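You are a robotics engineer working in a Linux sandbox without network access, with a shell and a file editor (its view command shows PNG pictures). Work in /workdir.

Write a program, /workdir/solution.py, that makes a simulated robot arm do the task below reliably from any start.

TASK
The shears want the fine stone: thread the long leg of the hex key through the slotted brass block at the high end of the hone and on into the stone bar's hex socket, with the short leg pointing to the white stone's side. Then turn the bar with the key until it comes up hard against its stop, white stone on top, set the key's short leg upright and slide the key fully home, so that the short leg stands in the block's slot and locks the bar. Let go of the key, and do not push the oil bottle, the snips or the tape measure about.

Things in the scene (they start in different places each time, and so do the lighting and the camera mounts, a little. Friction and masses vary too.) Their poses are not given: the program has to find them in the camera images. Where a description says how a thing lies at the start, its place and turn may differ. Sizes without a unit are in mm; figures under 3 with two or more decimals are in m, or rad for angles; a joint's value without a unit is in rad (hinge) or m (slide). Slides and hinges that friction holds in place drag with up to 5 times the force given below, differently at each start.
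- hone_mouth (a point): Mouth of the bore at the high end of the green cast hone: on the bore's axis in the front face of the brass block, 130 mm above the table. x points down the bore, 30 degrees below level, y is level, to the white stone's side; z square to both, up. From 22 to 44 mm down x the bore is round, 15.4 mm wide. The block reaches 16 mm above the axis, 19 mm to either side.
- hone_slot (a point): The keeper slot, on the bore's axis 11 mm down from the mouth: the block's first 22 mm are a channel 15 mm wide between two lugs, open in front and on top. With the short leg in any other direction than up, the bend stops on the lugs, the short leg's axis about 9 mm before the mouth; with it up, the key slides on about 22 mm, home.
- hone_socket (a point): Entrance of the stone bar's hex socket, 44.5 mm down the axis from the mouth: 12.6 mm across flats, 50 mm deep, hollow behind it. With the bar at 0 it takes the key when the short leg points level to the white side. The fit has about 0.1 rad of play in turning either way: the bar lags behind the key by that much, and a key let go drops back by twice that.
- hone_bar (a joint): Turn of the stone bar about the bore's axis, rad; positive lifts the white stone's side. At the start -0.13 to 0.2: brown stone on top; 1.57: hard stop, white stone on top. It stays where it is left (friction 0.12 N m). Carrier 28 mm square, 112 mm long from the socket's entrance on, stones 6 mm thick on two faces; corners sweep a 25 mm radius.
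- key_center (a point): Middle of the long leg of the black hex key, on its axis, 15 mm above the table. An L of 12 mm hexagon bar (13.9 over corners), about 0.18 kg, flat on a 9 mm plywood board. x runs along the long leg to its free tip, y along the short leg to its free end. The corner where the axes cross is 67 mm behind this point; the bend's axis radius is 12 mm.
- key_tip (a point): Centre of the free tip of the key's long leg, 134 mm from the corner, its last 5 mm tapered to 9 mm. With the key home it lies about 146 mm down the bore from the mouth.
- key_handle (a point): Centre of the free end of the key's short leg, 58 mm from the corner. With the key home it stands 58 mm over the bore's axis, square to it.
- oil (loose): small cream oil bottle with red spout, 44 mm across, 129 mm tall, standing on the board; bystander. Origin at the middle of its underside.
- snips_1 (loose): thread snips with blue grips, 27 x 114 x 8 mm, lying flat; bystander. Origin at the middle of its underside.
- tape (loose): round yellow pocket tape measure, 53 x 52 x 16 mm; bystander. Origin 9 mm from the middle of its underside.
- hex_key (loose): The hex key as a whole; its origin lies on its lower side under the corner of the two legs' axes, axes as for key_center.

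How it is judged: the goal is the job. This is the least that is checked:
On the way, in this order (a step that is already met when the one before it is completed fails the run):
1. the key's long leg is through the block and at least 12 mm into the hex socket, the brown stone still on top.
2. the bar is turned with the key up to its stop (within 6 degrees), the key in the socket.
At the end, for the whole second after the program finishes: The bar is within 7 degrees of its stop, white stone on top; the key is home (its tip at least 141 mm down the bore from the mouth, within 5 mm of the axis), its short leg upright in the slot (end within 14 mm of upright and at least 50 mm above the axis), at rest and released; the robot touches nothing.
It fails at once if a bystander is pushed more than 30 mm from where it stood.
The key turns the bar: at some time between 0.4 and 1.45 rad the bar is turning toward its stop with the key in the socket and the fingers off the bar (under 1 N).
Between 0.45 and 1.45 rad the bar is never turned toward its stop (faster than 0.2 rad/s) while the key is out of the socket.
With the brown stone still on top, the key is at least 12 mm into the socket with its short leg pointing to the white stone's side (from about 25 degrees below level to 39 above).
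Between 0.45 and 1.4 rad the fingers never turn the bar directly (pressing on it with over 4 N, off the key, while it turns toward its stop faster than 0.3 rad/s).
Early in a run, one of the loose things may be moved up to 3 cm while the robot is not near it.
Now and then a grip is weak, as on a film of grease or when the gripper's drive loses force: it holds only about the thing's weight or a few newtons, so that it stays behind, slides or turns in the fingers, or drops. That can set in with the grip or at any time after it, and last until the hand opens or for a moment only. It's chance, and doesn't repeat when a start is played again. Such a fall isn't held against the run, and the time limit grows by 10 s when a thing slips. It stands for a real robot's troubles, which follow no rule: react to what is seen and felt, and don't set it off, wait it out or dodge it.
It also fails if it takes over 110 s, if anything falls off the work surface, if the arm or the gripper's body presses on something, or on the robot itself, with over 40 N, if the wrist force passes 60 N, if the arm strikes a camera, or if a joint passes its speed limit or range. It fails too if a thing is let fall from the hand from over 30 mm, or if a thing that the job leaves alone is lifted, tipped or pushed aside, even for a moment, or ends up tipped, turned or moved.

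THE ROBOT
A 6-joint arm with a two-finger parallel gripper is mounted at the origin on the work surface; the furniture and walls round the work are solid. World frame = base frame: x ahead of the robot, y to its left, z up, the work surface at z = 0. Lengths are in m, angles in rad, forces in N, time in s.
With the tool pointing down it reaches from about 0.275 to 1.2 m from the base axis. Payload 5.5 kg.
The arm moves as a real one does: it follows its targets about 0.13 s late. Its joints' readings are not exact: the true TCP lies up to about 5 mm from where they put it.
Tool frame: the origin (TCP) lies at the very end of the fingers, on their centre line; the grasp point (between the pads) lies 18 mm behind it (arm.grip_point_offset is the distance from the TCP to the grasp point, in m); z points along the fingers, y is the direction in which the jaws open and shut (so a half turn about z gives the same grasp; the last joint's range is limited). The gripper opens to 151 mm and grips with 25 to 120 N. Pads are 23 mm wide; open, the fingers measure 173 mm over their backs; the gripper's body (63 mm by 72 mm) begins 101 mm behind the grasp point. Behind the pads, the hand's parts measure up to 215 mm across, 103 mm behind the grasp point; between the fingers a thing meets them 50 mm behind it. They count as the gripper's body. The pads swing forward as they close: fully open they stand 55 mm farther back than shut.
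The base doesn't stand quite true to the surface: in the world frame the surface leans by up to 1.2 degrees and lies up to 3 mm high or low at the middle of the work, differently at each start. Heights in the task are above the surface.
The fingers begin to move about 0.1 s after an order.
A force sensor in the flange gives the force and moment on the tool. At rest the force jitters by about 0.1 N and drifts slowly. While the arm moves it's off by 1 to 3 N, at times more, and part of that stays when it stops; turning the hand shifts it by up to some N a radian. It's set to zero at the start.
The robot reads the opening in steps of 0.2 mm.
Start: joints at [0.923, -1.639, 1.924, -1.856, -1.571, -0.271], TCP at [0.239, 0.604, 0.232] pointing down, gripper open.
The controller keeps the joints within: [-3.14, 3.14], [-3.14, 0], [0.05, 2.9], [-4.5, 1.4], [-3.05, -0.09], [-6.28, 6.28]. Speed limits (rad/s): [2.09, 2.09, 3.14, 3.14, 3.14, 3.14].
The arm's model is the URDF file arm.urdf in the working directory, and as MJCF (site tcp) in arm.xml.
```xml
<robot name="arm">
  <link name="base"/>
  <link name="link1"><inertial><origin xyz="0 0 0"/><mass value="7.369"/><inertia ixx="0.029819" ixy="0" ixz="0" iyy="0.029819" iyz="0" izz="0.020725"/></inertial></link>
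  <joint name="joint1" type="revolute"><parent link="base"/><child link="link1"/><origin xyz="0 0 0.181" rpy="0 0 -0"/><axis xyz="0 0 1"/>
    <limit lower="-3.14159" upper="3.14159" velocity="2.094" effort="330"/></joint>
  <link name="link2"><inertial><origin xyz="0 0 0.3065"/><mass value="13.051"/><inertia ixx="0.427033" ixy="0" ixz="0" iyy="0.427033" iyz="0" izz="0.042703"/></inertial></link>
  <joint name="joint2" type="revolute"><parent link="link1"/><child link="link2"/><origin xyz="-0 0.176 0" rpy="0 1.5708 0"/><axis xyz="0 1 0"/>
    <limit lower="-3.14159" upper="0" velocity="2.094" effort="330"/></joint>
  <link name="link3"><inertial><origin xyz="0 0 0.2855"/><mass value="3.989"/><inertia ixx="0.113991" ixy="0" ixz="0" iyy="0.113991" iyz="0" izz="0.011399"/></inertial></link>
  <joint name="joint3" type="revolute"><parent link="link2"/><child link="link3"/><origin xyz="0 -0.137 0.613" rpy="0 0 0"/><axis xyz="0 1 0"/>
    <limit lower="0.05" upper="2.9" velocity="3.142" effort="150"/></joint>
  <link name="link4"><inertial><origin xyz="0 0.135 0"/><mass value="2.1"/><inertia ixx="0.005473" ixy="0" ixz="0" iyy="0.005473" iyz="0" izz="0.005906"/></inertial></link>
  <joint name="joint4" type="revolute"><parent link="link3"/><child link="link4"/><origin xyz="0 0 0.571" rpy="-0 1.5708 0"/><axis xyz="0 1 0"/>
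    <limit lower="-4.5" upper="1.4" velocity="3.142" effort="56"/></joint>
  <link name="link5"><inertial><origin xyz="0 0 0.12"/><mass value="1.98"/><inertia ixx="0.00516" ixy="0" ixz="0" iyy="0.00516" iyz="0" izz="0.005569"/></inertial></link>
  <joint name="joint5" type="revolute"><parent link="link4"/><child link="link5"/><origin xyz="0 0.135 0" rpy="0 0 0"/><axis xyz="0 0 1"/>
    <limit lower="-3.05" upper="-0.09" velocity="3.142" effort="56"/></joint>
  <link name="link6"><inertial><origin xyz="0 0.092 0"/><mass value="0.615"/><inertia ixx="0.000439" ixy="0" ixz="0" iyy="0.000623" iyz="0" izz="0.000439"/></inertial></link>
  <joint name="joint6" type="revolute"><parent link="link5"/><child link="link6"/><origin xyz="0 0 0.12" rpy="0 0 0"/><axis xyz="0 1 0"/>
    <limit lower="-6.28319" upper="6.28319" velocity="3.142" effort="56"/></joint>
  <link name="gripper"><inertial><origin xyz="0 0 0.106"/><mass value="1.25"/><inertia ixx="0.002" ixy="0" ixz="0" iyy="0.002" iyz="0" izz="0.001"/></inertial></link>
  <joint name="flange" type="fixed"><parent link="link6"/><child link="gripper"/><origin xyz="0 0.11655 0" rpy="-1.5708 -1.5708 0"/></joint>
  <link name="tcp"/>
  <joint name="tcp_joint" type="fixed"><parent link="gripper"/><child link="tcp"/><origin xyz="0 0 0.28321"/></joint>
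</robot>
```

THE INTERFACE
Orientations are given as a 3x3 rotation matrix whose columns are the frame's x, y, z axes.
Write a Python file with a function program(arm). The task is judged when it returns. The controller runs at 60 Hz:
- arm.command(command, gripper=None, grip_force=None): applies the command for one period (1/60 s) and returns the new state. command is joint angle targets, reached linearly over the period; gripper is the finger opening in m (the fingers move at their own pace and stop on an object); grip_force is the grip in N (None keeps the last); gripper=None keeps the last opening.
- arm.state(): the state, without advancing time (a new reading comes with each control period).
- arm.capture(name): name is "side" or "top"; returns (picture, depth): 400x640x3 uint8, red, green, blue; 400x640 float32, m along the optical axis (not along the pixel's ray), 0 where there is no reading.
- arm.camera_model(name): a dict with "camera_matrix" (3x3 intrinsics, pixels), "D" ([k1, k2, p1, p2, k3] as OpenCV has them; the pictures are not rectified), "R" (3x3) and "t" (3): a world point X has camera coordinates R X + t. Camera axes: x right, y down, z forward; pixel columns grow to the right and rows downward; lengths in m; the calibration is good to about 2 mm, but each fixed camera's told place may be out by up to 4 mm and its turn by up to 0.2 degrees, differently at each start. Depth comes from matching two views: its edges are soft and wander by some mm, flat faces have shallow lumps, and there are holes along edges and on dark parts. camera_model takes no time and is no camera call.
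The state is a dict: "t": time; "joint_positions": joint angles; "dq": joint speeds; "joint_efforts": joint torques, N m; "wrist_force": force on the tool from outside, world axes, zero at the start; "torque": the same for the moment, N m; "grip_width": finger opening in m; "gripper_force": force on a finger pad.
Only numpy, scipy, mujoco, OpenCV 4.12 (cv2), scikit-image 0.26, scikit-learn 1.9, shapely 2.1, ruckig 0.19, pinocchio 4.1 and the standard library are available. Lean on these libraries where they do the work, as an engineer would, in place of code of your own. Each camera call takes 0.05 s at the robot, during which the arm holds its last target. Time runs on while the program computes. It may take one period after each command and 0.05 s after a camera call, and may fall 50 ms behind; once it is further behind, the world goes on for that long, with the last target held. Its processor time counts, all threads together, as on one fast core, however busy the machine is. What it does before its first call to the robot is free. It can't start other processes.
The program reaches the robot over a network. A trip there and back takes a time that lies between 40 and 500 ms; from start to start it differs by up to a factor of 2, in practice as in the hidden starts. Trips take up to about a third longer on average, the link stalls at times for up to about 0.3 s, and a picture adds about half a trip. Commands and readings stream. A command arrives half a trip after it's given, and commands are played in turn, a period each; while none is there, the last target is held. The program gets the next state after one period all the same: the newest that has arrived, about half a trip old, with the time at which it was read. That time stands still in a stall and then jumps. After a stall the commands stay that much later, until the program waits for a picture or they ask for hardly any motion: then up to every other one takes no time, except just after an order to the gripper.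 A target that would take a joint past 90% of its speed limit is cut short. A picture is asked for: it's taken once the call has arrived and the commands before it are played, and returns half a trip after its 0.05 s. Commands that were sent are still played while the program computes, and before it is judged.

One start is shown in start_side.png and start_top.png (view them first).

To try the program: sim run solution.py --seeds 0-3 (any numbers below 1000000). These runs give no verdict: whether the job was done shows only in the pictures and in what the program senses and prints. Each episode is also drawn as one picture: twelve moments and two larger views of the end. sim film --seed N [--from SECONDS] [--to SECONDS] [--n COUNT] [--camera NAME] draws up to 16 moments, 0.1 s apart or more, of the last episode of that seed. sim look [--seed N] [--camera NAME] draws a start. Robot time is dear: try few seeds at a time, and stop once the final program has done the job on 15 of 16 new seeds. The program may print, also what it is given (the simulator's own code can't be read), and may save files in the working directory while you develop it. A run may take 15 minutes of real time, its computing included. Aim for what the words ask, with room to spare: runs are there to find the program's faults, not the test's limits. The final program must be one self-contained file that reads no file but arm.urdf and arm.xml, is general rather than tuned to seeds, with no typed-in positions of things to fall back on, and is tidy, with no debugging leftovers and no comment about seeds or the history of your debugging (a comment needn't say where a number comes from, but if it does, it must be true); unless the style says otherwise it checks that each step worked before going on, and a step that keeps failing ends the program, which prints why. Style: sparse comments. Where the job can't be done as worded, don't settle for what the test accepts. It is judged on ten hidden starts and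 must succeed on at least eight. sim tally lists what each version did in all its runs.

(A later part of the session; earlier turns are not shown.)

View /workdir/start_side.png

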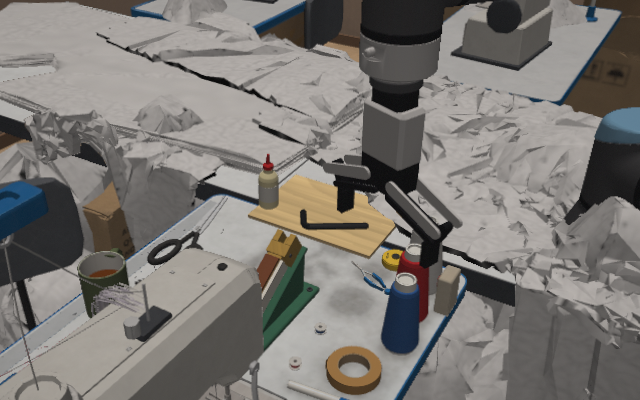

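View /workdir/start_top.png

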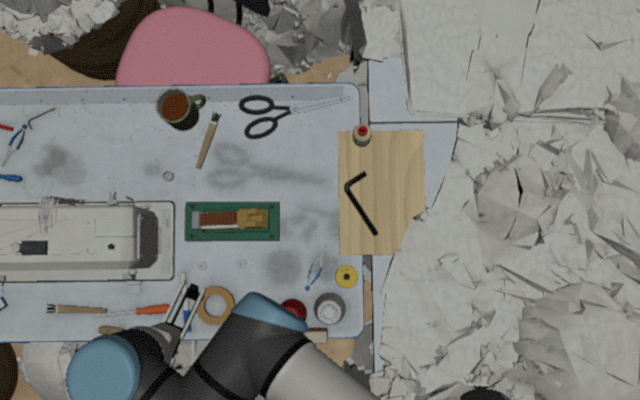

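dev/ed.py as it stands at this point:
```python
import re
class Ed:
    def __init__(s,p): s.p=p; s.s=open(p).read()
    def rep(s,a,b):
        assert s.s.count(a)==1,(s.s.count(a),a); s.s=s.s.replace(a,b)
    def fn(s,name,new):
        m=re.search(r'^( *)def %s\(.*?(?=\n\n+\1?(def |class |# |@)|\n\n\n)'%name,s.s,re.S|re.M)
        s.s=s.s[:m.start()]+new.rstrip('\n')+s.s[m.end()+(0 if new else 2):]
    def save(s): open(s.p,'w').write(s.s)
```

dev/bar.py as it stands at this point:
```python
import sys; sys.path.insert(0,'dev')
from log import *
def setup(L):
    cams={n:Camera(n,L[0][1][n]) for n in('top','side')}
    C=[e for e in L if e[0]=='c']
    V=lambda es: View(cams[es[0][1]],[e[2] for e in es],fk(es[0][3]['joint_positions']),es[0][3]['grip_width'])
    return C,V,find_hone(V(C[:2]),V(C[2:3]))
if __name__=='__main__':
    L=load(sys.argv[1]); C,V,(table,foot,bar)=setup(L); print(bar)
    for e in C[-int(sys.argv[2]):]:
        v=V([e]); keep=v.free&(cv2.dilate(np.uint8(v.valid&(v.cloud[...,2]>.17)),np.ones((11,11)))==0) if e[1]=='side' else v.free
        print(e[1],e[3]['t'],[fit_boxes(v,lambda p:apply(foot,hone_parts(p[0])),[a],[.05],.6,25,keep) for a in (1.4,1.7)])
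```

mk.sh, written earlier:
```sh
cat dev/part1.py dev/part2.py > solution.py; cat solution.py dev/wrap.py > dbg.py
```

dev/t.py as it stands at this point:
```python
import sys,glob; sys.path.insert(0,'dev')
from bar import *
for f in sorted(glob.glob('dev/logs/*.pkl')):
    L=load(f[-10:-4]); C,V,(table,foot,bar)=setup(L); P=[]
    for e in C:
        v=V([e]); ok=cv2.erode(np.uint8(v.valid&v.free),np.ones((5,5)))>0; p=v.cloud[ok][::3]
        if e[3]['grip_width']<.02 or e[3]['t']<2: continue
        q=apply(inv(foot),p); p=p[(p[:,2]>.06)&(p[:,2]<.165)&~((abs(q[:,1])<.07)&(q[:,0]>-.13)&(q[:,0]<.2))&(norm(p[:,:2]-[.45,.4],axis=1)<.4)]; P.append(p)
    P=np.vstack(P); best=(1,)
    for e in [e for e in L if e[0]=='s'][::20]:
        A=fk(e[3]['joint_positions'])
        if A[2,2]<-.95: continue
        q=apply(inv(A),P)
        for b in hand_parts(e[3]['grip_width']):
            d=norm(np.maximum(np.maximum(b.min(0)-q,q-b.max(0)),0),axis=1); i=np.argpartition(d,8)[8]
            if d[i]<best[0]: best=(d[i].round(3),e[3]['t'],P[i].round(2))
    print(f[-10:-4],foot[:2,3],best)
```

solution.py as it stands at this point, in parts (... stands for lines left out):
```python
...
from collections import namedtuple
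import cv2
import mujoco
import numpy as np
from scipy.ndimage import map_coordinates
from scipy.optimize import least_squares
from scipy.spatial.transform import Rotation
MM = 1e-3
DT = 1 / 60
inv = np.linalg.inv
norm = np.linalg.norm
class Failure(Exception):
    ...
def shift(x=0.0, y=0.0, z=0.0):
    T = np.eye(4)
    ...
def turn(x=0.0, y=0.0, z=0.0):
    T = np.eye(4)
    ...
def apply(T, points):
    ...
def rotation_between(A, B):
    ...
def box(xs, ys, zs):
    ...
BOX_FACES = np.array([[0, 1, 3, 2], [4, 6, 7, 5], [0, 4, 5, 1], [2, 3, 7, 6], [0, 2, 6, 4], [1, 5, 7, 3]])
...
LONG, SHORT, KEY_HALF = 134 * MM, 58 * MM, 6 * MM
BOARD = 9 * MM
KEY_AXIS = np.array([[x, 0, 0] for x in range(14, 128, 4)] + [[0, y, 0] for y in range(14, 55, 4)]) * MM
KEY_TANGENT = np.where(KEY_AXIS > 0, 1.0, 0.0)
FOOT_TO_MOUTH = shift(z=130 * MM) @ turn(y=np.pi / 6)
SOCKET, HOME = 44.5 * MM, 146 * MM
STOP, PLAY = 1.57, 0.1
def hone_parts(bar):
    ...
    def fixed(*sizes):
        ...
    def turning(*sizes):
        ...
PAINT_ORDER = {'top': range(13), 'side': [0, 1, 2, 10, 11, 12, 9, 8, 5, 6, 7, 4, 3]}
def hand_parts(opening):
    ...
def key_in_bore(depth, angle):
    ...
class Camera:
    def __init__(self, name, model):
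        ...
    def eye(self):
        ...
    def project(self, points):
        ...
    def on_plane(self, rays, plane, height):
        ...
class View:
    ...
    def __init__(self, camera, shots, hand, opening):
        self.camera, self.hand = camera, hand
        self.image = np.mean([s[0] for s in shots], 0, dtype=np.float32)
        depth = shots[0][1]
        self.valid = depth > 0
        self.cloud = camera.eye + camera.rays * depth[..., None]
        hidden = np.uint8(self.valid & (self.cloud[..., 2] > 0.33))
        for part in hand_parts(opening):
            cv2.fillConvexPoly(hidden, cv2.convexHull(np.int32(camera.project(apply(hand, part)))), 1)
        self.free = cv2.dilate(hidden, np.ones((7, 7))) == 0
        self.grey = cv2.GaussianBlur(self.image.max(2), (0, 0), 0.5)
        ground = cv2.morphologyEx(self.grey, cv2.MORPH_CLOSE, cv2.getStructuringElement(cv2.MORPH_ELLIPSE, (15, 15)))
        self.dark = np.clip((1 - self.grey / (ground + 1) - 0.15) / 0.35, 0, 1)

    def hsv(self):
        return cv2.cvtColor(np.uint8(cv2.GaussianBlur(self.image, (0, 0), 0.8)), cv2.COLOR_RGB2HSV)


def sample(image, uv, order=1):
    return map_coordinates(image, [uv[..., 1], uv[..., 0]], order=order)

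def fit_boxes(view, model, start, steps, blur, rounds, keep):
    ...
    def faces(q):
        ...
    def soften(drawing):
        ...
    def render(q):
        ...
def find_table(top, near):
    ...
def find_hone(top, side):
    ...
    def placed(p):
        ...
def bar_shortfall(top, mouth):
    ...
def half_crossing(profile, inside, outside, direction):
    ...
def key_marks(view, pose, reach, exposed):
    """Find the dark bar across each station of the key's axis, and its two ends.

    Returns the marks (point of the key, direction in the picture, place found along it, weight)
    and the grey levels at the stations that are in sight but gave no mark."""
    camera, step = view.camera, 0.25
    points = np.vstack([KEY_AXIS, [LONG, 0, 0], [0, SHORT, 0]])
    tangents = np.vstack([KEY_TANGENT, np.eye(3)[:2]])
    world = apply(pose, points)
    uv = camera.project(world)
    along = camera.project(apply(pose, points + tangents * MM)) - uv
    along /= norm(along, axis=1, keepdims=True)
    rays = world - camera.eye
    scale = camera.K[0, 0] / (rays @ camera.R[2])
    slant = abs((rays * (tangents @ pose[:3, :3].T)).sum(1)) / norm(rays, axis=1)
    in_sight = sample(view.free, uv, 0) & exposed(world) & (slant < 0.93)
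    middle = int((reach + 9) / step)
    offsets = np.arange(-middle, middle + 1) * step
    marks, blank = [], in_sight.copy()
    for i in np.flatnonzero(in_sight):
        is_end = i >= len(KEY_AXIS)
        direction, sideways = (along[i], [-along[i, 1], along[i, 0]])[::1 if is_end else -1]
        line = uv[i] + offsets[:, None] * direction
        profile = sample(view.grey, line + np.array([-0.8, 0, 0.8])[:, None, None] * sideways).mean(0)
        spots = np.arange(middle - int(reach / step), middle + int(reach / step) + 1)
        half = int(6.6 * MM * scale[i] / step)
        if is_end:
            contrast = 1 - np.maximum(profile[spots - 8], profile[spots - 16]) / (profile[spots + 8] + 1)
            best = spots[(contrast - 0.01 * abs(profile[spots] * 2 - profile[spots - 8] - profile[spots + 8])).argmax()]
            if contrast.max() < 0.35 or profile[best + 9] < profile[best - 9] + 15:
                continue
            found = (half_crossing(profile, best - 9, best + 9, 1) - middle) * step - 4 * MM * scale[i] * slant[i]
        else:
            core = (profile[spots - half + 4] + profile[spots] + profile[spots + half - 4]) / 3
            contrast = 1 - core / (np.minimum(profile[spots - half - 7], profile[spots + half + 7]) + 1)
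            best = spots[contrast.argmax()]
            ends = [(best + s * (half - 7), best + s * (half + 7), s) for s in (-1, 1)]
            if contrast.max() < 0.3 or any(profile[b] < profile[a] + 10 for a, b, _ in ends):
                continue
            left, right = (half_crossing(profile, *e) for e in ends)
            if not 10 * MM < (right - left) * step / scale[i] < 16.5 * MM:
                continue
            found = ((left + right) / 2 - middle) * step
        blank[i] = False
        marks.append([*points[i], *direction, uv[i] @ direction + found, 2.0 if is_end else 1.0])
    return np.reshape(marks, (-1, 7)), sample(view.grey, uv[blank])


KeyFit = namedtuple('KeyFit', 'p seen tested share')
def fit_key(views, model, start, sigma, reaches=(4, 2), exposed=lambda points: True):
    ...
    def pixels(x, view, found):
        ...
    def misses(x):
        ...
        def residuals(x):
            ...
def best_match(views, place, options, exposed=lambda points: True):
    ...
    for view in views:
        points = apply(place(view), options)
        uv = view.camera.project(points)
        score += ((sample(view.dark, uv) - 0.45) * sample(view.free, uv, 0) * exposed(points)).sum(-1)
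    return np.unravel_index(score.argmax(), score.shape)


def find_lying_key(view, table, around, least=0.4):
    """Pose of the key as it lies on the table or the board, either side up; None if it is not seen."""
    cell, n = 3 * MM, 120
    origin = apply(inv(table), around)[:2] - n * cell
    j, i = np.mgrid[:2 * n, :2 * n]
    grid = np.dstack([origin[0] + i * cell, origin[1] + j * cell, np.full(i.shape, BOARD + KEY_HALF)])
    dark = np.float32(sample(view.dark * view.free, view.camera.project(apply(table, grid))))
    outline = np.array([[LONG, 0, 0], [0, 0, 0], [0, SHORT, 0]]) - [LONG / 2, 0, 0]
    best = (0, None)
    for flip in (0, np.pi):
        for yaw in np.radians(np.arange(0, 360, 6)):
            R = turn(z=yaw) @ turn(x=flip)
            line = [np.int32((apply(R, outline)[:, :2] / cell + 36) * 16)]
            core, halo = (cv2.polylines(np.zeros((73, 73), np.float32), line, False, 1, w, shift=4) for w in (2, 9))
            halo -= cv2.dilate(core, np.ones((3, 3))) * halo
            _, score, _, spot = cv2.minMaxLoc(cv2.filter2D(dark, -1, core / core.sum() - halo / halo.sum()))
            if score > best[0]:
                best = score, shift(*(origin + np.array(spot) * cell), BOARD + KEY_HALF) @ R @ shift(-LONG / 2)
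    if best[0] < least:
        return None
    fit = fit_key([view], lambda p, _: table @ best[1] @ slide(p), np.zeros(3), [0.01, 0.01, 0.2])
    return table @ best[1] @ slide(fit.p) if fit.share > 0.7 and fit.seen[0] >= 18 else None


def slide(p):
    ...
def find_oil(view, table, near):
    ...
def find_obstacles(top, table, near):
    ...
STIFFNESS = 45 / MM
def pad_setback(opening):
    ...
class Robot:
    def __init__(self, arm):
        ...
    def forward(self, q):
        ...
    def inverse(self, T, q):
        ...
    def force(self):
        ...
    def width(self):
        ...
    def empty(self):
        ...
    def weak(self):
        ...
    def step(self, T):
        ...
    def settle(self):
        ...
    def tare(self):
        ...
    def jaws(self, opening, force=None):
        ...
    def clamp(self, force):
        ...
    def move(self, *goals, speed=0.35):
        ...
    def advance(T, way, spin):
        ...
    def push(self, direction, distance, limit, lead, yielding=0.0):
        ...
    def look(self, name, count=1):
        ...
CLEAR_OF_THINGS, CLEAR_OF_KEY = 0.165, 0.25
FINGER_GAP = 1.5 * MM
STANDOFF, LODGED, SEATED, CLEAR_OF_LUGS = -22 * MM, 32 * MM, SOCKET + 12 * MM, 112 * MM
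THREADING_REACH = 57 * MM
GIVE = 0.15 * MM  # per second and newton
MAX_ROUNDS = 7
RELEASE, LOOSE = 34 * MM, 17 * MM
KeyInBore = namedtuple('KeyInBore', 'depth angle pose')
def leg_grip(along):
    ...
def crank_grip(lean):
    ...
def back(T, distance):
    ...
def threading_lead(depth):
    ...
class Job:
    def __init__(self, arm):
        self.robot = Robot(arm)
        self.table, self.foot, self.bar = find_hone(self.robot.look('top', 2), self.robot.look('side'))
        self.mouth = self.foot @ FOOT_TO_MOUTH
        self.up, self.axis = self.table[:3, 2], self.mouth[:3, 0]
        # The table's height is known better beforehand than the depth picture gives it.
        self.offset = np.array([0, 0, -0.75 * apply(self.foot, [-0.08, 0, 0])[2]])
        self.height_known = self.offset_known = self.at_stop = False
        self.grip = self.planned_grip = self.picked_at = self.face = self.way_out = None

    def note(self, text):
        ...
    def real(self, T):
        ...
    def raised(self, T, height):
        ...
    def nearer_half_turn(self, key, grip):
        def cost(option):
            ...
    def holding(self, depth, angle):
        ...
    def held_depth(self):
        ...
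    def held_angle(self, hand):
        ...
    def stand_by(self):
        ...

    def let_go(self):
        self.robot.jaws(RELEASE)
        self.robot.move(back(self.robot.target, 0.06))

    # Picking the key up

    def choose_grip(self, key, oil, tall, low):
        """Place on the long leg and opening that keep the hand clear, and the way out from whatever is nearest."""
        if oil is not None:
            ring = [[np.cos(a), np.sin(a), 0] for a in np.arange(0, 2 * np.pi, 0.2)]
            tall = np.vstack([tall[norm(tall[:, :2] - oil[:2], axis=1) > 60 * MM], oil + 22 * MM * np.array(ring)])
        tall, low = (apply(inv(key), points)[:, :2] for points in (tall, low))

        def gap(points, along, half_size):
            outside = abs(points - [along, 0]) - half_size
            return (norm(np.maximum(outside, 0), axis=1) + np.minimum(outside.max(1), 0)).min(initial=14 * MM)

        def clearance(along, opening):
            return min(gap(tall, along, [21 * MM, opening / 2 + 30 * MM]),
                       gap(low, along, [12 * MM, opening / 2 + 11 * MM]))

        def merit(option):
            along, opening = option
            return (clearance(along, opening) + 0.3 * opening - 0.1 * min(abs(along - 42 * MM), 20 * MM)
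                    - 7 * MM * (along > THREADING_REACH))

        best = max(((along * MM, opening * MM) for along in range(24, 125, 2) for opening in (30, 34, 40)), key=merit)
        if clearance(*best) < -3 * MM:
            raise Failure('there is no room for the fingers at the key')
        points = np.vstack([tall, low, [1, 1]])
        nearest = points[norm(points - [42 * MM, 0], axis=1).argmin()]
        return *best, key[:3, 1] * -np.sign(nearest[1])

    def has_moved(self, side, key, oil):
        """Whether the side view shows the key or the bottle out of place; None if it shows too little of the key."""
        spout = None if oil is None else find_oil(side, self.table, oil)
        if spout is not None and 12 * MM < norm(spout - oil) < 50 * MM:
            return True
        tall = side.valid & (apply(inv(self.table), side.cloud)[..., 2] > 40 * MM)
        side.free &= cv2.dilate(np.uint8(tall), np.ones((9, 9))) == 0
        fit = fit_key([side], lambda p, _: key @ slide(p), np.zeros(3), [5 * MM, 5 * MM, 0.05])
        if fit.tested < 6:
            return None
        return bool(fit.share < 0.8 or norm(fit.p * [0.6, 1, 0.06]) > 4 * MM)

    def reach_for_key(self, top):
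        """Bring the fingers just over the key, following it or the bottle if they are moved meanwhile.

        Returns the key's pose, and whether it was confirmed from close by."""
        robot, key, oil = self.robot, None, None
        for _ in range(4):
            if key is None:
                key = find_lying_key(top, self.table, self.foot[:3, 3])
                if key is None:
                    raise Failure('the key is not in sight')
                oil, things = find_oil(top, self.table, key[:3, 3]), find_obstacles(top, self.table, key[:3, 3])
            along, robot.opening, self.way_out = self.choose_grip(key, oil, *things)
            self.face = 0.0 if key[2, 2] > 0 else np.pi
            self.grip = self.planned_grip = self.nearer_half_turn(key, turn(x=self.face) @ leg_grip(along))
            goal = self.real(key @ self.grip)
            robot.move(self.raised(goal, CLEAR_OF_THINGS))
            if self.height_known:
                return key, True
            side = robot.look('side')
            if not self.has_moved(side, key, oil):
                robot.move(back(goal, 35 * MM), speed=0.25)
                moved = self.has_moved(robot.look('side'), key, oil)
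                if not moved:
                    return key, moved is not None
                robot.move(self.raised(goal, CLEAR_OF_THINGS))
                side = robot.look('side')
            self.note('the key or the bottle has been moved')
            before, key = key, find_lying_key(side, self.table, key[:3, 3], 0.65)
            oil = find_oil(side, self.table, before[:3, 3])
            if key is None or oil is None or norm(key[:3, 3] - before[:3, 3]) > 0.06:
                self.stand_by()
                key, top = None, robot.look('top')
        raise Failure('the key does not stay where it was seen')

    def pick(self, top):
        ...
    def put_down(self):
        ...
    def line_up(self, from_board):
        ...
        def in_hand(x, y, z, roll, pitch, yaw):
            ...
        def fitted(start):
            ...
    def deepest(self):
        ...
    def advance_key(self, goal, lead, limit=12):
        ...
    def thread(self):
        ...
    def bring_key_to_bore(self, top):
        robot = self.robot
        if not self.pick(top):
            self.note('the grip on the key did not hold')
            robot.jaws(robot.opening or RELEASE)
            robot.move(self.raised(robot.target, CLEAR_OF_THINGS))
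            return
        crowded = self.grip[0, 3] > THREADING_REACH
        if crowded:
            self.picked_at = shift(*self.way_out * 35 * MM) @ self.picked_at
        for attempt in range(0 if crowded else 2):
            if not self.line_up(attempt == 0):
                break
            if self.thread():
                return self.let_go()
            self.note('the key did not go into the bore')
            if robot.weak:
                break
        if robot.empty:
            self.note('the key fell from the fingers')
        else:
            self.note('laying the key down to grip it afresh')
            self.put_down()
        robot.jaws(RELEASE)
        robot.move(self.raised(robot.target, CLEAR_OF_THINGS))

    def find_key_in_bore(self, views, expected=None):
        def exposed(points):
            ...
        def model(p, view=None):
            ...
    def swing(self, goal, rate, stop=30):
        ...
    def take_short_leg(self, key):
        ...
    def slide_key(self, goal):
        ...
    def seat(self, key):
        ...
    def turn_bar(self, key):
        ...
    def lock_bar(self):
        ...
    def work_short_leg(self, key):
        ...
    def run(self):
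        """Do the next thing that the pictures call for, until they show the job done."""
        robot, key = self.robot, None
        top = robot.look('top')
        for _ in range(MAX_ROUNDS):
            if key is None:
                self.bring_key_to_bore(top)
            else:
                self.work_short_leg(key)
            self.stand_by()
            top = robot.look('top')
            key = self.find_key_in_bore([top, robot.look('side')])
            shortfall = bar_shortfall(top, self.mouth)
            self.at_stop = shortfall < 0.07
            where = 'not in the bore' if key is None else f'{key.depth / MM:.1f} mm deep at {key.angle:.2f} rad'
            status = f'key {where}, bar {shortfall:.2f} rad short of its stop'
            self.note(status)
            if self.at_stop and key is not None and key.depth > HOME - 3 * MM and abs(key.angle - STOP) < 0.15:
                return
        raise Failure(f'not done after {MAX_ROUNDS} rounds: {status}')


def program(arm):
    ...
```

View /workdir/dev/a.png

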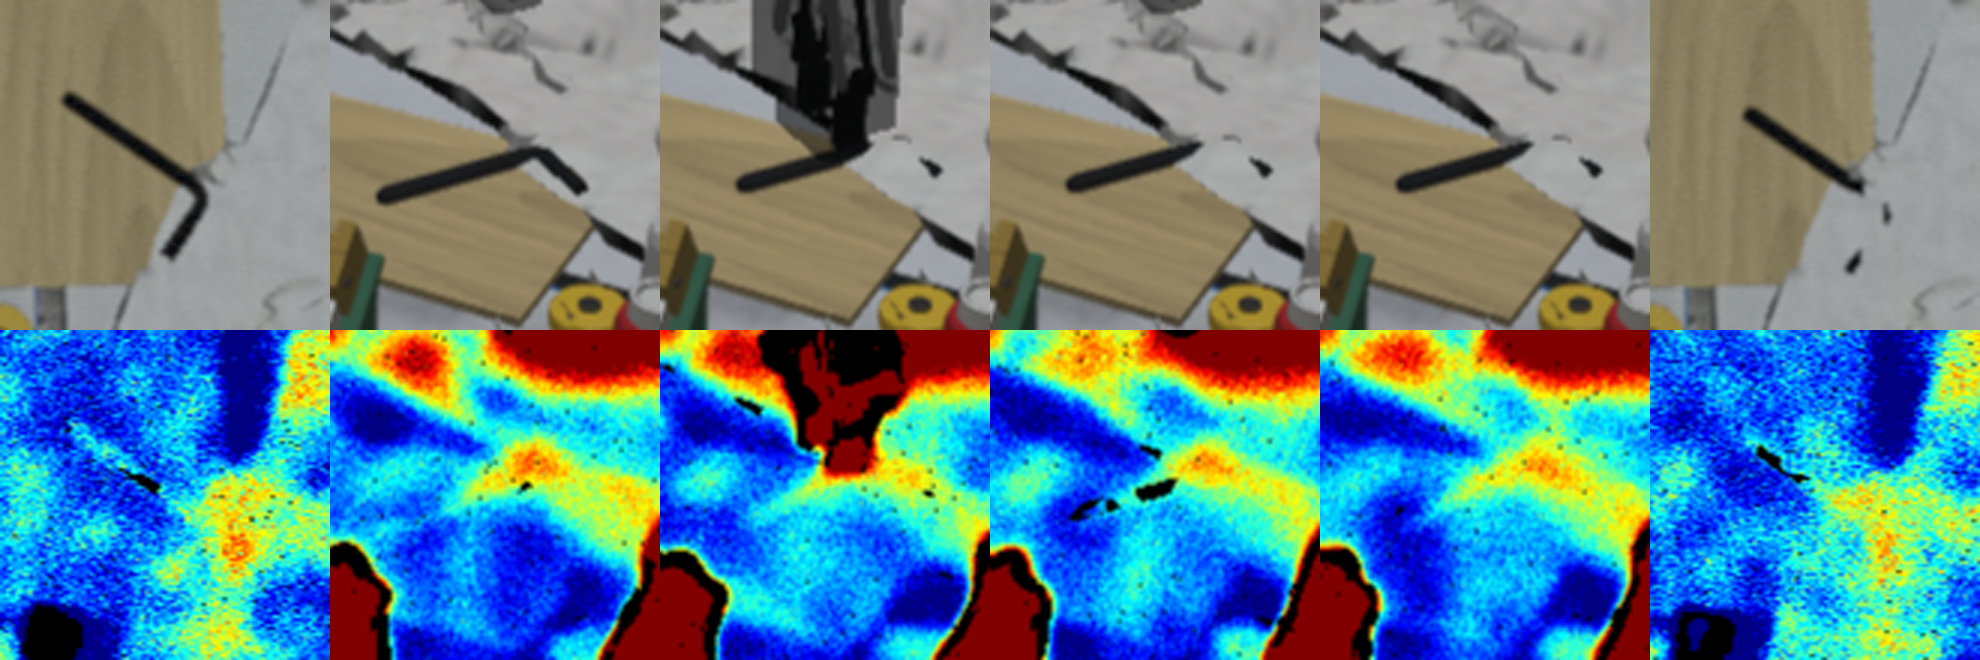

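```bash
cd /workdir && cp solution.py dev/solution_v1.py && cat > dev/e1.py <<'E'
import sys; sys.path.insert(0,'dev')
from ed import Ed
e=Ed('dev/part1.py')
e.rep('''0.35, 0, 1)

''','''0.35, 0, 1)
        self.covered = np.zeros_like(self.free)

    def mark_cover(self, table):
        """Note where something, such as a fold of cloth, is high enough to hide a lying key."""
        height = np.float32((self.cloud - table[:3, 3]) @ table[:3, 2] * self.valid)
        self.covered = cv2.medianBlur(height, 5) > BOARD + KEY_HALF + MM

''')
e.rep("marks, blank = [], in_sight.copy()","marks, blank = [], in_sight & ~sample(view.covered, uv, 0)")
e.rep("""    dark = np.float32(sample(view.dark * view.free, view.camera.project(apply(table, grid))))
""","""    view.mark_cover(table)
    uv = view.camera.project(apply(table, grid))
    dark = np.float32(sample(view.dark * view.free, uv))
    possible = np.maximum(dark, np.float32(0.3) * sample(view.covered, uv, 0))
""")
e.rep("""            _, score, _, spot = cv2.minMaxLoc(cv2.filter2D(dark, -1, core / core.sum() - halo / halo.sum()))
""","""            match = cv2.filter2D(possible, -1, core / core.sum()) - cv2.filter2D(dark, -1, halo / halo.sum())
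            _, score, _, spot = cv2.minMaxLoc(match - 0.05 * bool(flip))
""")
e.save()
e=Ed('dev/part2.py')
e.rep("""        side.free &= cv2.dilate(np.uint8(tall), np.ones((9, 9))) == 0
""","""        side.free &= cv2.dilate(np.uint8(tall), np.ones((9, 9))) == 0
        side.mark_cover(self.table)
""")
e.rep("self.grip = self.planned_grip = self.picked_at = self.face = self.way_out = None","self.grip = self.planned_grip = self.picked_at = self.face = None\n        self.oil = self.obstacles = self.way_out = None")
e.rep('''    def choose_grip(self, key, oil, tall, low):
        """Place on the long leg and opening that keep the hand clear, and the way out from whatever is nearest."""
''','''    def choose_grip(self, key):
        """Choose a place and an opening that keep the hand clear, and the way out from whatever is nearest."""
        oil, (tall, low) = self.oil, self.obstacles
''')
e.rep('''        return *best, key[:3, 1] * -np.sign(nearest[1])
''','''        self.way_out = key[:3, 1] * -np.sign(nearest[1])
        along, self.robot.opening = best
        self.face = 0.0 if key[2, 2] > 0 else np.pi
        self.grip = self.planned_grip = self.nearer_half_turn(key, turn(x=self.face) @ leg_grip(along))
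''')
e.rep("def has_moved(self, side, key, oil):","def has_moved(self, side, key):")
e.rep('''        spout = None if oil is None else find_oil(side, self.table, oil)
        if spout is not None and 12 * MM < norm(spout - oil) < 50 * MM:''','''        spout = None if self.oil is None else find_oil(side, self.table, self.oil)
        if spout is not None and 12 * MM < norm(spout - self.oil) < 50 * MM:''')
e.rep("robot, key, oil = self.robot, None, None","robot, key = self.robot, None")
e.rep('''                oil, things = find_oil(top, self.table, key[:3, 3]), find_obstacles(top, self.table, key[:3, 3])
            along, robot.opening, self.way_out = self.choose_grip(key, oil, *things)
            self.face = 0.0 if key[2, 2] > 0 else np.pi
            self.grip = self.planned_grip = self.nearer_half_turn(key, turn(x=self.face) @ leg_grip(along))
''','''                self.oil = find_oil(top, self.table, key[:3, 3])
                self.obstacles = find_obstacles(top, self.table, key[:3, 3])
            self.choose_grip(key)
''')
e.rep("self.has_moved(side, key, oil):","self.has_moved(side, key):")
e.rep("self.has_moved(robot.look('side'), key, oil)","self.has_moved(robot.look('side'), key)")
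e.rep('''            oil = find_oil(side, self.table, before[:3, 3])
            if key is None or oil is None or''','''            self.oil = find_oil(side, self.table, before[:3, 3])
            if key is None or self.oil is None or''')
e.fn('pick','''    def grasp(self, key, margin):
        """Feel for the surface beside the key, close on its long leg and ease it up. Returns whether it is held."""
        robot = self.robot
        goal = self.real(key @ self.grip)
        robot.move(back(goal, margin - pad_setback(robot.opening)), speed=0.25)
        robot.tare()
        touched = robot.push(-self.up, margin + 17 * MM, 2.5, lambda s: 0.8 * MM)
        lift = (robot.actual[:3, 3] - goal[:3, 3]) @ self.up + pad_setback(robot.width) + FINGER_GAP
        if not touched or lift > 8 * MM:
            return False
        goal = self.picked_at = shift(*self.up * lift) @ goal
        if not self.height_known:
            self.offset, self.height_known = self.offset + self.up * lift, True
        robot.step(goal)
        if not robot.clamp(25):
            return False
        robot.move(back(goal, 4 * MM))
        robot.jaws(0.0, 50)
        return not robot.weak

    def pick(self, top):
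        """Lift the key by a grip that is fit for threading. Returns whether it is held."""
        robot = self.robot
        key, confirmed = self.reach_for_key(top)
        if not self.grasp(key, (3 if self.height_known else 6.5 if confirmed else 17) * MM):
            return False
        if self.grip[0, 3] > THREADING_REACH:
            self.note('drawing the key out from beside an obstacle')
            aside = shift(*self.way_out * 35 * MM)
            robot.move(aside @ robot.target, aside @ back(self.picked_at, MM), speed=0.08)
            robot.jaws(30 * MM)
            robot.move(back(robot.target, 0.03))
            key = aside @ key
            self.choose_grip(key)
            robot.move(back(self.real(key @ self.grip), 0.03))
            if not self.grasp(key, 6.5 * MM):
                return False
        robot.move(self.raised(robot.target, CLEAR_OF_THINGS), speed=0.25)
        return not robot.empty
''')
e.rep('''        crowded = self.grip[0, 3] > THREADING_REACH
        if crowded:
            self.picked_at = shift(*self.way_out * 35 * MM) @ self.picked_at
        for attempt in range(0 if crowded else 2):
            if not self.line_up(attempt == 0):
                break
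''','''        for attempt in range(2):
            before = self.grip
            if not self.line_up(attempt == 0):
                break
            if attempt and norm(apply(inv(self.grip) - inv(before), [LONG, 0, 0])) > 6 * MM:
                self.note('the key slides in the fingers')
                break
''')
e.save()
E
python3 dev/e1.py && sh mk.sh && cat > dev/cl2.py <<'E'
import sys,glob,time; sys.path.insert(0,'dev')
from bar import *
import solution as S
sys.path.insert(0,'dev'); import solution_v1 as O
for f in sorted(glob.glob('dev/logs/*.pkl')):
    id=f[-10:-4]; L=load(id); C,V,(table,foot,bar)=setup(L)
    j=Job.__new__(Job); j.table=table; j.oil=None; jo=O.Job.__new__(O.Job); jo.table=table
    key=None
    for e in C[3:]:
        if e[3]['t']>14: break
        t=time.time(); k=find_lying_key(V([e]),table,foot[:3,3] if e[1]=='top' else key[:3,3],.4 if e[1]=='top' else .65); t=time.time()-t
        ko=O.find_lying_key(V([e]),table,foot[:3,3] if e[1]=='top' else key[:3,3],.4 if e[1]=='top' else .65)
        d=lambda k:None if k is None else (np.round(k[:2,3]*1e3,1),round(float(np.arctan2(k[1,0],k[0,0])),2),round(k[2,2]))
        mv=(j.has_moved(V([e]),key),jo.has_moved(V([e]),key,None)) if e[1]=='side' else ''
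        print(id,e[1],round(e[3]['t'],1),d(k),d(ko),mv,round(t,2))
        if k is not None and (e[1]=='top' or mv[0]): key=k
E
python3 dev/cl2.py
```

```text
300288 top 2.0 (array([580.2, 161.1]), 2.28, 1) (array([580.2, 161.1]), 2.28, 1)  0.64
300288 side 5.5 (array([606.3, 151.9]), 2.28, 1) (array([606.3, 151.9]), 2.28, 1) (True, True) 0.61
300288 top 8.6 (array([605.5, 152.2]), 2.28, 1) (array([605.5, 152.2]), 2.28, 1)  0.6
300288 side 11.3 (array([606.3, 151.9]), 2.28, 1) (array([606.3, 151.9]), 2.28, 1) (False, False) 0.64
300288 side 13.0 None None (False, False) 0.61
313698 top 1.5 (array([502.1, 175.8]), 1.41, 1) (array([502.1, 175.8]), 1.41, 1)  0.66
313698 side 4.6 (array([502.1, 177.1]), 1.41, 1) (array([502.1, 177.1]), 1.41, 1) (False, False) 0.66
313698 side 6.1 (array([478.2, 178.7]), 1.41, 1) (array([478.2, 178.7]), 1.41, 1) (True, True) 0.71
313698 side 7.6 (array([478.2, 178.7]), 1.41, 1) (array([478.2, 178.7]), 1.41, 1) (False, False) 0.63
313698 side 8.8 (array([478.2, 178.7]), 1.41, 1) (array([478.2, 178.7]), 1.41, 1) (False, False) 0.62
313698 side 10.6 None None (False, False) 0.58
316020 top 1.7 (array([547.7, 146.5]), 1.62, 1) (array([547.7, 146.5]), 1.62, 1)  0.63
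316020 side 5.1 (array([536.7, 154.2]), 1.63, 1) (array([536.7, 154.2]), 1.63, 1) (True, True) 0.63
316020 top 8.0 (array([534.8, 156. ]), 1.62, 1) (array([534.8, 156. ]), 1.62, 1)  0.59
316020 side 10.4 (array([536.7, 154.2]), 1.63, 1) (array([536.7, 154.2]), 1.63, 1) (False, False) 0.59
316020 side 12.0 None None (False, False) 0.6
316584 top 1.6 (array([567.9, 289.4]), -2.55, 1) (array([567.9, 289.4]), -2.55, 1)  0.6
316584 side 4.4 (array([567.4, 290.2]), -2.55, 1) (array([567.4, 290.2]), -2.55, 1) (False, False) 0.64
316584 side 6.0 None None (True, True) 0.57
316584 side 7.3 (array([621.5,  41.2]), 2.72, 1) None (True, True) 0.57
316584 top 10.2 (array([591.4, 286.8]), -2.55, 1) (array([591.4, 286.8]), -2.55, 1)  0.59
316584 side 12.6 (array([621.5,  41.2]), 2.72, 1) None (False, False) 0.62
317457 top 1.9 (array([507. , 290.2]), -2.17, 1) (array([507. , 290.2]), -2.17, 1)  0.59
317457 side 4.9 (array([506.7, 289.3]), -2.18, 1) (array([506.7, 289.3]), -2.18, 1) (False, False) 0.63
317457 side 6.7 (array([493.1, 282.1]), -2.18, 1) (array([493.1, 282.1]), -2.18, 1) (True, True) 0.62
317457 side 8.3 (array([493.1, 282.2]), -2.18, 1) (array([493.1, 282.2]), -2.18, 1) (False, False) 0.57
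317457 side 9.8 (array([493.1, 282.1]), -2.18, 1) (array([493.1, 282.1]), -2.18, 1) (False, False) 0.62
317457 side 11.7 None (array([191.1, 398.1]), 1.58, -1) (False, False) 0.63
328191 top 1.5 (array([438.1, 201.3]), -0.12, 1) (array([438.1, 201.3]), -0.12, 1)  0.6
328191 side 4.5 (array([438.7, 199.9]), -0.12, 1) (array([438.7, 199.9]), -0.12, 1) (False, False) 0.63
328191 side 6.3 None None (True, True) 0.56
328191 side 7.7 (array([445.4, 179.8]), -0.12, 1) (array([445.4, 179.8]), -0.12, 1) (True, True) 0.59
328191 side 9.2 (array([445.4, 179.8]), -0.12, 1) (array([445.4, 179.8]), -0.12, 1) (False, False) 0.6
328191 side 10.8 (array([445.5, 179.7]), -0.12, 1) None (False, False) 0.64
333484 top 1.6 (array([588.9, 158.6]), 2.18, 1) (array([588.9, 158.6]), 2.18, 1)  0.59
333484 side 5.0 (array([589.2, 161.6]), 2.18, 1) (array([589.2, 161.6]), 2.18, 1) (False, False) 0.57
333484 side 6.6 (array([580.9, 187.1]), 2.19, 1) (array([580.9, 187.1]), 2.19, 1) (True, True) 0.56
333484 side 8.1 (array([580.8, 187.1]), 2.19, 1) (array([580.8, 187.1]), 2.19, 1) (False, False) 0.58
333484 side 9.5 (array([580.9, 187.1]), 2.19, 1) (array([580.9, 187.1]), 2.19, 1) (False, False) 0.58
333484 side 11.2 (array([581.2, 186.7]), 2.19, 1) (array([581.1, 186.8]), 2.19, 1) (False, False) 0.56
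337583 top 1.9 (array([477.5, 163.3]), 0.31, 1) (array([477.5, 163.3]), 0.31, 1)  0.6
337583 side 5.2 (array([492.1, 168.8]), 0.3, 1) (array([492.1, 168.8]), 0.3, 1) (True, True) 0.6
337583 top 8.2 (array([492.8, 166.1]), 0.31, 1) (array([492.8, 166.1]), 0.31, 1)  0.61
337583 side 10.7 (array([492.1, 168.8]), 0.3, 1) (array([492.1, 168.8]), 0.3, 1) (False, False) 0.6
337583 side 12.6 (array([492.1, 168.8]), 0.3, 1) (array([492.1, 168.8]), 0.3, 1) (False, False) 0.65
342962 top 1.6 (array([605.8, 146.3]), 1.46, 1) (array([605.8, 146.3]), 1.46, 1)  0.64
342962 side 5.0 None None (False, False) 0.6
342962 side 6.6 None None (False, False) 0.59
343851 top 1.6 (array([528.3, 137.8]), 0.77, 1) (array([528.3, 137.8]), 0.77, 1)  0.56
343851 side 4.8 None None (True, True) 0.56
343851 top 8.5 (array([549.7, 129.5]), 0.77, 1) (array([549.7, 129.5]), 0.77, 1)  0.57
344222 top 1.9 (array([500.8, 240.5]), -2.1, 1) (array([500.8, 240.5]), -2.1, 1)  0.61
344222 side 5.2 (array([502.5, 239.2]), -2.09, 1) (array([502.5, 239.2]), -2.09, 1) (False, False) 0.62
344222 side 6.9 None (array([192.9, 401.6]), 1.58, -1) (True, True) 0.61
344222 side 8.5 (array([520.4, 230.6]), -2.08, 1) (array([520.4, 230.6]), -2.08, 1) (True, True) 0.61
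344222 side 10.0 (array([520.4, 230.6]), -2.08, 1) (array([520.4, 230.6]), -2.08, 1) (False, False) 0.6
344222 side 11.7 (array([520.3, 230.5]), -2.08, 1) (array([520.3, 230.5]), -2.08, 1) (False, False) 0.6
346094 top 1.7 (array([611.9, 217. ]), 2.72, 1) (array([611.9, 217. ]), 2.72, 1)  0.61
346094 side 4.8 (array([630.6, 226.9]), 2.72, 1) (array([630.6, 226.9]), 2.72, 1) (True, True) 0.6
346094 top 7.5 (array([630.6, 224.6]), 2.71, 1) (array([630.6, 224.6]), 2.71, 1)  0.63
346094 side 9.8 (array([630.6, 226.9]), 2.72, 1) (array([630.6, 226.9]), 2.72, 1) (False, False) 0.59
346094 side 11.3 (array([625.7,  44.9]), 2.71, 1) None (False, False) 0.63
349146 top 1.6 (array([454.5, 117. ]), 0.95, 1) (array([454.5, 117. ]), 0.95, 1)  0.61
349146 side 5.0 (array([455.7, 117.7]), 0.95, 1) (array([455.7, 117.7]), 0.95, 1) (False, False) 0.6
349146 side 6.6 (array([431.7, 478.4]), -1.26, 1) None (True, True) 0.62
349146 side 8.1 (array([430.6, 486.2]), -1.28, 1) None (None, None) 0.63
349146 side 10.6 (array([430.7, 486.3]), -1.28, 1) None (None, None) 0.62
349146 top 13.7 (array([442.2,  92.1]), 0.95, 1) None  0.61
350757 top 1.8 (array([585. , 238.3]), -2.29, 1) (array([585. , 238.3]), -2.29, 1)  0.61
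350757 side 5.0 None None (True, True) 0.57
350757 top 7.9 (array([599.7, 248.5]), -2.29, 1) (array([599.7, 248.5]), -2.29, 1)  0.58
368743 top 1.7 (array([573.4, 170.2]), 1.83, 1) (array([573.4, 170.2]), 1.83, 1)  0.57
368743 side 4.9 None None (True, True) 0.58
368743 top 7.5 (array([584.3, 193.2]), 1.83, 1) (array([584.3, 193.2]), 1.83, 1)  0.58
368743 side 9.7 None None (False, False) 0.54
368743 side 11.6 None None (False, False) 0.55
```

```bash
cd /workdir && cat > dev/e2.py <<'E'
import sys; sys.path.insert(0,'dev')
from ed import Ed
e=Ed('dev/part1.py')
e.rep('''        height = np.float32((self.cloud - table[:3, 3]) @ table[:3, 2] * self.valid)
        self.covered = cv2.medianBlur(height, 5) > BOARD + KEY_HALF + MM
''','''        height = cv2.medianBlur(np.float32((self.cloud - table[:3, 3]) @ table[:3, 2] * self.valid), 5)
        self.covered = (height > BOARD + KEY_HALF + MM) & (height < 45 * MM)
''')
e.rep("def find_lying_key(view, table, around, least=0.4):","def find_lying_key(view, table, around, radius=0.36, least=0.4):")
e.rep("cell, n = 3 * MM, 120\n","cell = 3 * MM\n    n = round(radius / cell)\n")
e.save()
e=Ed('dev/part2.py')
e.rep("find_lying_key(side, self.table, key[:3, 3], 0.65)","find_lying_key(side, self.table, apply(key, [LONG / 2, 0, 0]), 0.135, 0.6)")
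e.save()
E
python3 dev/e2.py && sh mk.sh && sed -i "s/k=find_lying_key(V(\[e\]),table,foot\[:3,3\] if e\[1\]=='top' else key\[:3,3\],.4 if e\[1\]=='top' else .65)/k=find_lying_key(V([e]),table,*([foot[:3,3]] if e[1]=='top' else [apply(key,[.067,0,0]),.135,.6]))/" dev/cl2.py && python3 dev/cl2.py | sed 's/array//g' | awk '{print}' | grep -E 'None|True|349146'; awk 'length>120' solution.py
```

```bash
cd /workdir && sim run dbg.py --seeds 105-107 2>&1 | grep -v '^ *push'
```

```text
300288 side 5.5 (([606.3, 151.9]), 2.28, 1) (([606.3, 151.9]), 2.28, 1) (True, True) 0.26
300288 side 13.0 None None (False, False) 0.24
313698 side 6.1 (([478.2, 178.7]), 1.41, 1) (([478.2, 178.7]), 1.41, 1) (True, True) 0.27
313698 side 10.6 None None (False, False) 0.28
316020 side 5.1 (([536.7, 154.2]), 1.63, 1) (([536.7, 154.2]), 1.63, 1) (True, True) 0.28
316020 side 12.0 (([536.6, 154.2]), 1.63, 1) None (False, False) 0.27
316584 side 6.0 None None (True, True) 0.27
316584 side 7.3 (([590.9, 287.7]), -2.55, 1) None (True, True) 0.28
316584 side 12.6 (([591. , 287.7]), -2.55, 1) None (False, False) 0.28
317457 side 6.7 (([493. , 282.1]), -2.18, 1) (([493.1, 282.1]), -2.18, 1) (True, True) 0.27
328191 side 6.3 None None (True, True) 0.25
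328191 side 7.7 (([445.4, 179.8]), -0.12, 1) (([445.4, 179.8]), -0.12, 1) (True, True) 0.26
328191 side 10.8 (([445.5, 179.7]), -0.12, 1) None (False, False) 0.27
333484 side 6.6 (([580.9, 187.1]), 2.19, 1) (([580.9, 187.1]), 2.19, 1) (True, True) 0.25
337583 side 5.2 (([492.1, 168.8]), 0.3, 1) (([492.1, 168.8]), 0.3, 1) (True, True) 0.25
342962 side 5.0 None None (False, False) 0.25
342962 side 6.6 None None (False, False) 0.26
343851 side 4.8 None None (True, True) 0.26
344222 side 6.9 None (([192.9, 401.6]), 1.58, -1) (True, True) 0.25
344222 side 8.5 (([520.3, 230.6]), -2.08, 1) (([520.4, 230.6]), -2.08, 1) (True, True) 0.25
346094 side 4.8 (([630.6, 226.9]), 2.72, 1) (([630.6, 226.9]), 2.72, 1) (True, True) 0.27
346094 side 11.3 (([632. , 226.5]), 2.72, 1) None (False, False) 0.26
349146 top 1.6 (([454.5, 117. ]), 0.95, 1) (([454.5, 117. ]), 0.95, 1)  0.63
349146 side 5.0 (([455.7, 117.7]), 0.95, 1) (([455.7, 117.7]), 0.95, 1) (False, False) 0.25
349146 side 6.6 None None (True, True) 0.25
349146 side 8.1 (([464.3, 111.6]), -0.44, 1) (([463.9, 116.2]), -0.5, 1) (True, True) 0.28
349146 side 10.6 (([464.3, 111.4]), -0.44, 1) (([464.3, 111.5]), -0.44, 1) (False, False) 0.28
349146 top 13.7 (([442.2,  92.1]), 0.95, 1) None  0.62
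350757 side 5.0 (([601. , 248.8]), -2.29, 1) None (True, True) 0.26
368743 side 4.9 None None (True, True) 0.26
368743 side 9.7 None None (False, False) 0.26
368743 side 11.6 None None (False, False) 0.27
```

```text
seed 105: ran (74.38 s, 2.28 s of it while the program computed)
  peaks (forces smoothed over 0.04 s; joint_speed as a share of its limit): {'wrist_N': 24.02, 'joint_speed': 0.6}
  printed:
    /workdir/dev/logs/368743.pkl
            fit ['top'] [ 0.6 -2.5 46.7] [40] 42 0.95
            fit ['side'] [ 15.3 -14.9 -45.3] [21] 23 0.91
      4.9 s  the key or the bottle has been moved
            fit ['top'] [ 2.8 -1.9 47.1] [41] 42 0.98
            fit ['side'] [-2.3 -0.5  1.2] [20] 20 1.0
            fit ['side'] [-2.  -0.5  6.9] [6] 6 1.0
     18.1 s  drawing the key out from beside an obstacle
            fit ['top', 'side'] [ -2.2   0.   -1.9  -0.9  -0.   -0.1 -19.7   8.2  -0.9] [18 25] 43 1.0
            fit ['side'] [37.2 74.2  0.  -0.  16.4 -5.2] [16] 16 1.0
            fit ['top', 'side'] [ 75.6 -15.9   0.1  -0.5  -7.9   0.7] [23 22] 46 0.98
     50.9 s  key 75.6 mm deep at -0.02 rad, bar 0.97 rad short of its stop
            fit ['top', 'side'] [ 145.9 1579.7    0.     0.    -1.5   -0.1] [9 9] 18 1.0
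     72.7 s  key 145.9 mm deep at 1.58 rad, bar -0.02 rad short of its stop
    Done: white stone on top, key home.
seed 106: ran (83.25 s, 2.33 s of it while the program computed)
  peaks (forces smoothed over 0.04 s; joint_speed as a share of its limit): {'wrist_N': 25.27, 'joint_speed': 0.58}
  printed:
    /workdir/dev/logs/300288.pkl
            fit ['top'] [ -2.6   0.8 -23.1] [42] 42 1.0
            fit ['side'] [-21.9  -1.2  45.1] [8] 42 0.19
      5.4 s  the key or the bottle has been moved
            fit ['side'] [  0.4   2.4 -26.4] [41] 41 1.0
            fit ['top'] [ -1.4   2.1 -24.2] [42] 42 1.0
            fit ['side'] [-0.8 -0.4 -2.6] [41] 41 1.0
            fit ['side'] [-1.  -0.5 -1.1] [17] 17 1.0
     20.4 s  drawing the key out from beside an obstacle
            fit ['top', 'side'] [  0.    5.6   3.9   0.6   0.   -0.2 -28.4  19.4  -3.6] [15 26] 42 0.98
            fit ['side'] [ 35.7 -23.8  -0.1   0.1  -6.5   2.2] [18] 18 1.0
            fit ['top', 'side'] [  77.1 -126.9    0.4   -0.5   -9.2   -3. ] [22 22] 44 1.0
     57.4 s  key 77.1 mm deep at -0.13 rad, bar 1.10 rad short of its stop
            fit ['top', 'side'] [ 146.4 1573.1    0.     0.    -1.4   -0.2] [9 9] 18 1.0
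     81.5 s  key 146.4 mm deep at 1.57 rad, bar 0.02 rad short of its stop
    Done: white stone on top, key home.
seed 107: ran (93.15 s, 3.07 s of it while the program computed)
  peaks (forces smoothed over 0.04 s; joint_speed as a share of its limit): {'wrist_N': 26.8, 'joint_speed': 0.62}
  printed:
    /workdir/dev/logs/349146.pkl
            fit ['top'] [ 1.1 -0.6  3.5] [40] 42 0.95
            fit ['side'] [ 1.2 -0.6  0. ] [42] 42 1.0
            fit ['side'] [-0.  -3.7 -9.6] [19] 33 0.58
      8.1 s  the key or the bottle has been moved
            fit ['side'] [  1.7   0.7 -23.6] [33] 34 0.97
            fit ['side'] [ -2.    2.9 -40.4] [33] 35 0.94
            fit ['side'] [ -0.9   2.3 -19.4] [19] 19 1.0
     17.9 s  the grip on the key did not hold
            fit ['top', 'side'] [  130.5 -1426.6     0.      0.     -0.3    -0.3] [1 4] 12 0.42
     22.5 s  key not in the bore, bar 1.13 rad short of its stop
            fit ['top'] [ 0.2 -1.1 10.8] [27] 30 0.9
     31.6 s  the grip on the key did not hold
            fit ['top', 'side'] [  130.6 -1424.7     0.      0.     -0.3    -0.3] [1 4] 12 0.42
     36.6 s  key not in the bore, bar 1.13 rad short of its stop
            fit ['top'] [ 0.1 -1.4 20.7] [27] 30 0.9
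            fit ['top', 'side'] [  2.6   4.6   5.5   5.6   0.    0.5 -13.   -0.8  -3.3] [16 26] 42 1.0
            fit ['side'] [ 34.7 -14.5  -0.1   0.    3.6  -0.5] [11] 11 1.0
            fit ['top', 'side'] [  81.8 -180.5    0.4   -0.3   -5.7   -5.8] [21 21] 42 1.0
     70.7 s  key 81.8 mm deep at -0.18 rad, bar 1.13 rad short of its stop
            fit ['top', 'side'] [ 146.8 1554.2   -0.1   -0.3   -0.4    0.2] [9 8] 18 0.94
     91.4 s  key 146.8 mm deep at 1.55 rad, bar 0.02 rad short of its stop
    Done: white stone on top, key home.
seed 105 drawn, picture: /workdir/pics/film_59_105.png
seed 106 drawn, picture: /workdir/pics/film_59_106.png
seed 107 drawn, picture: /workdir/pics/film_59_107.png
3 run
```

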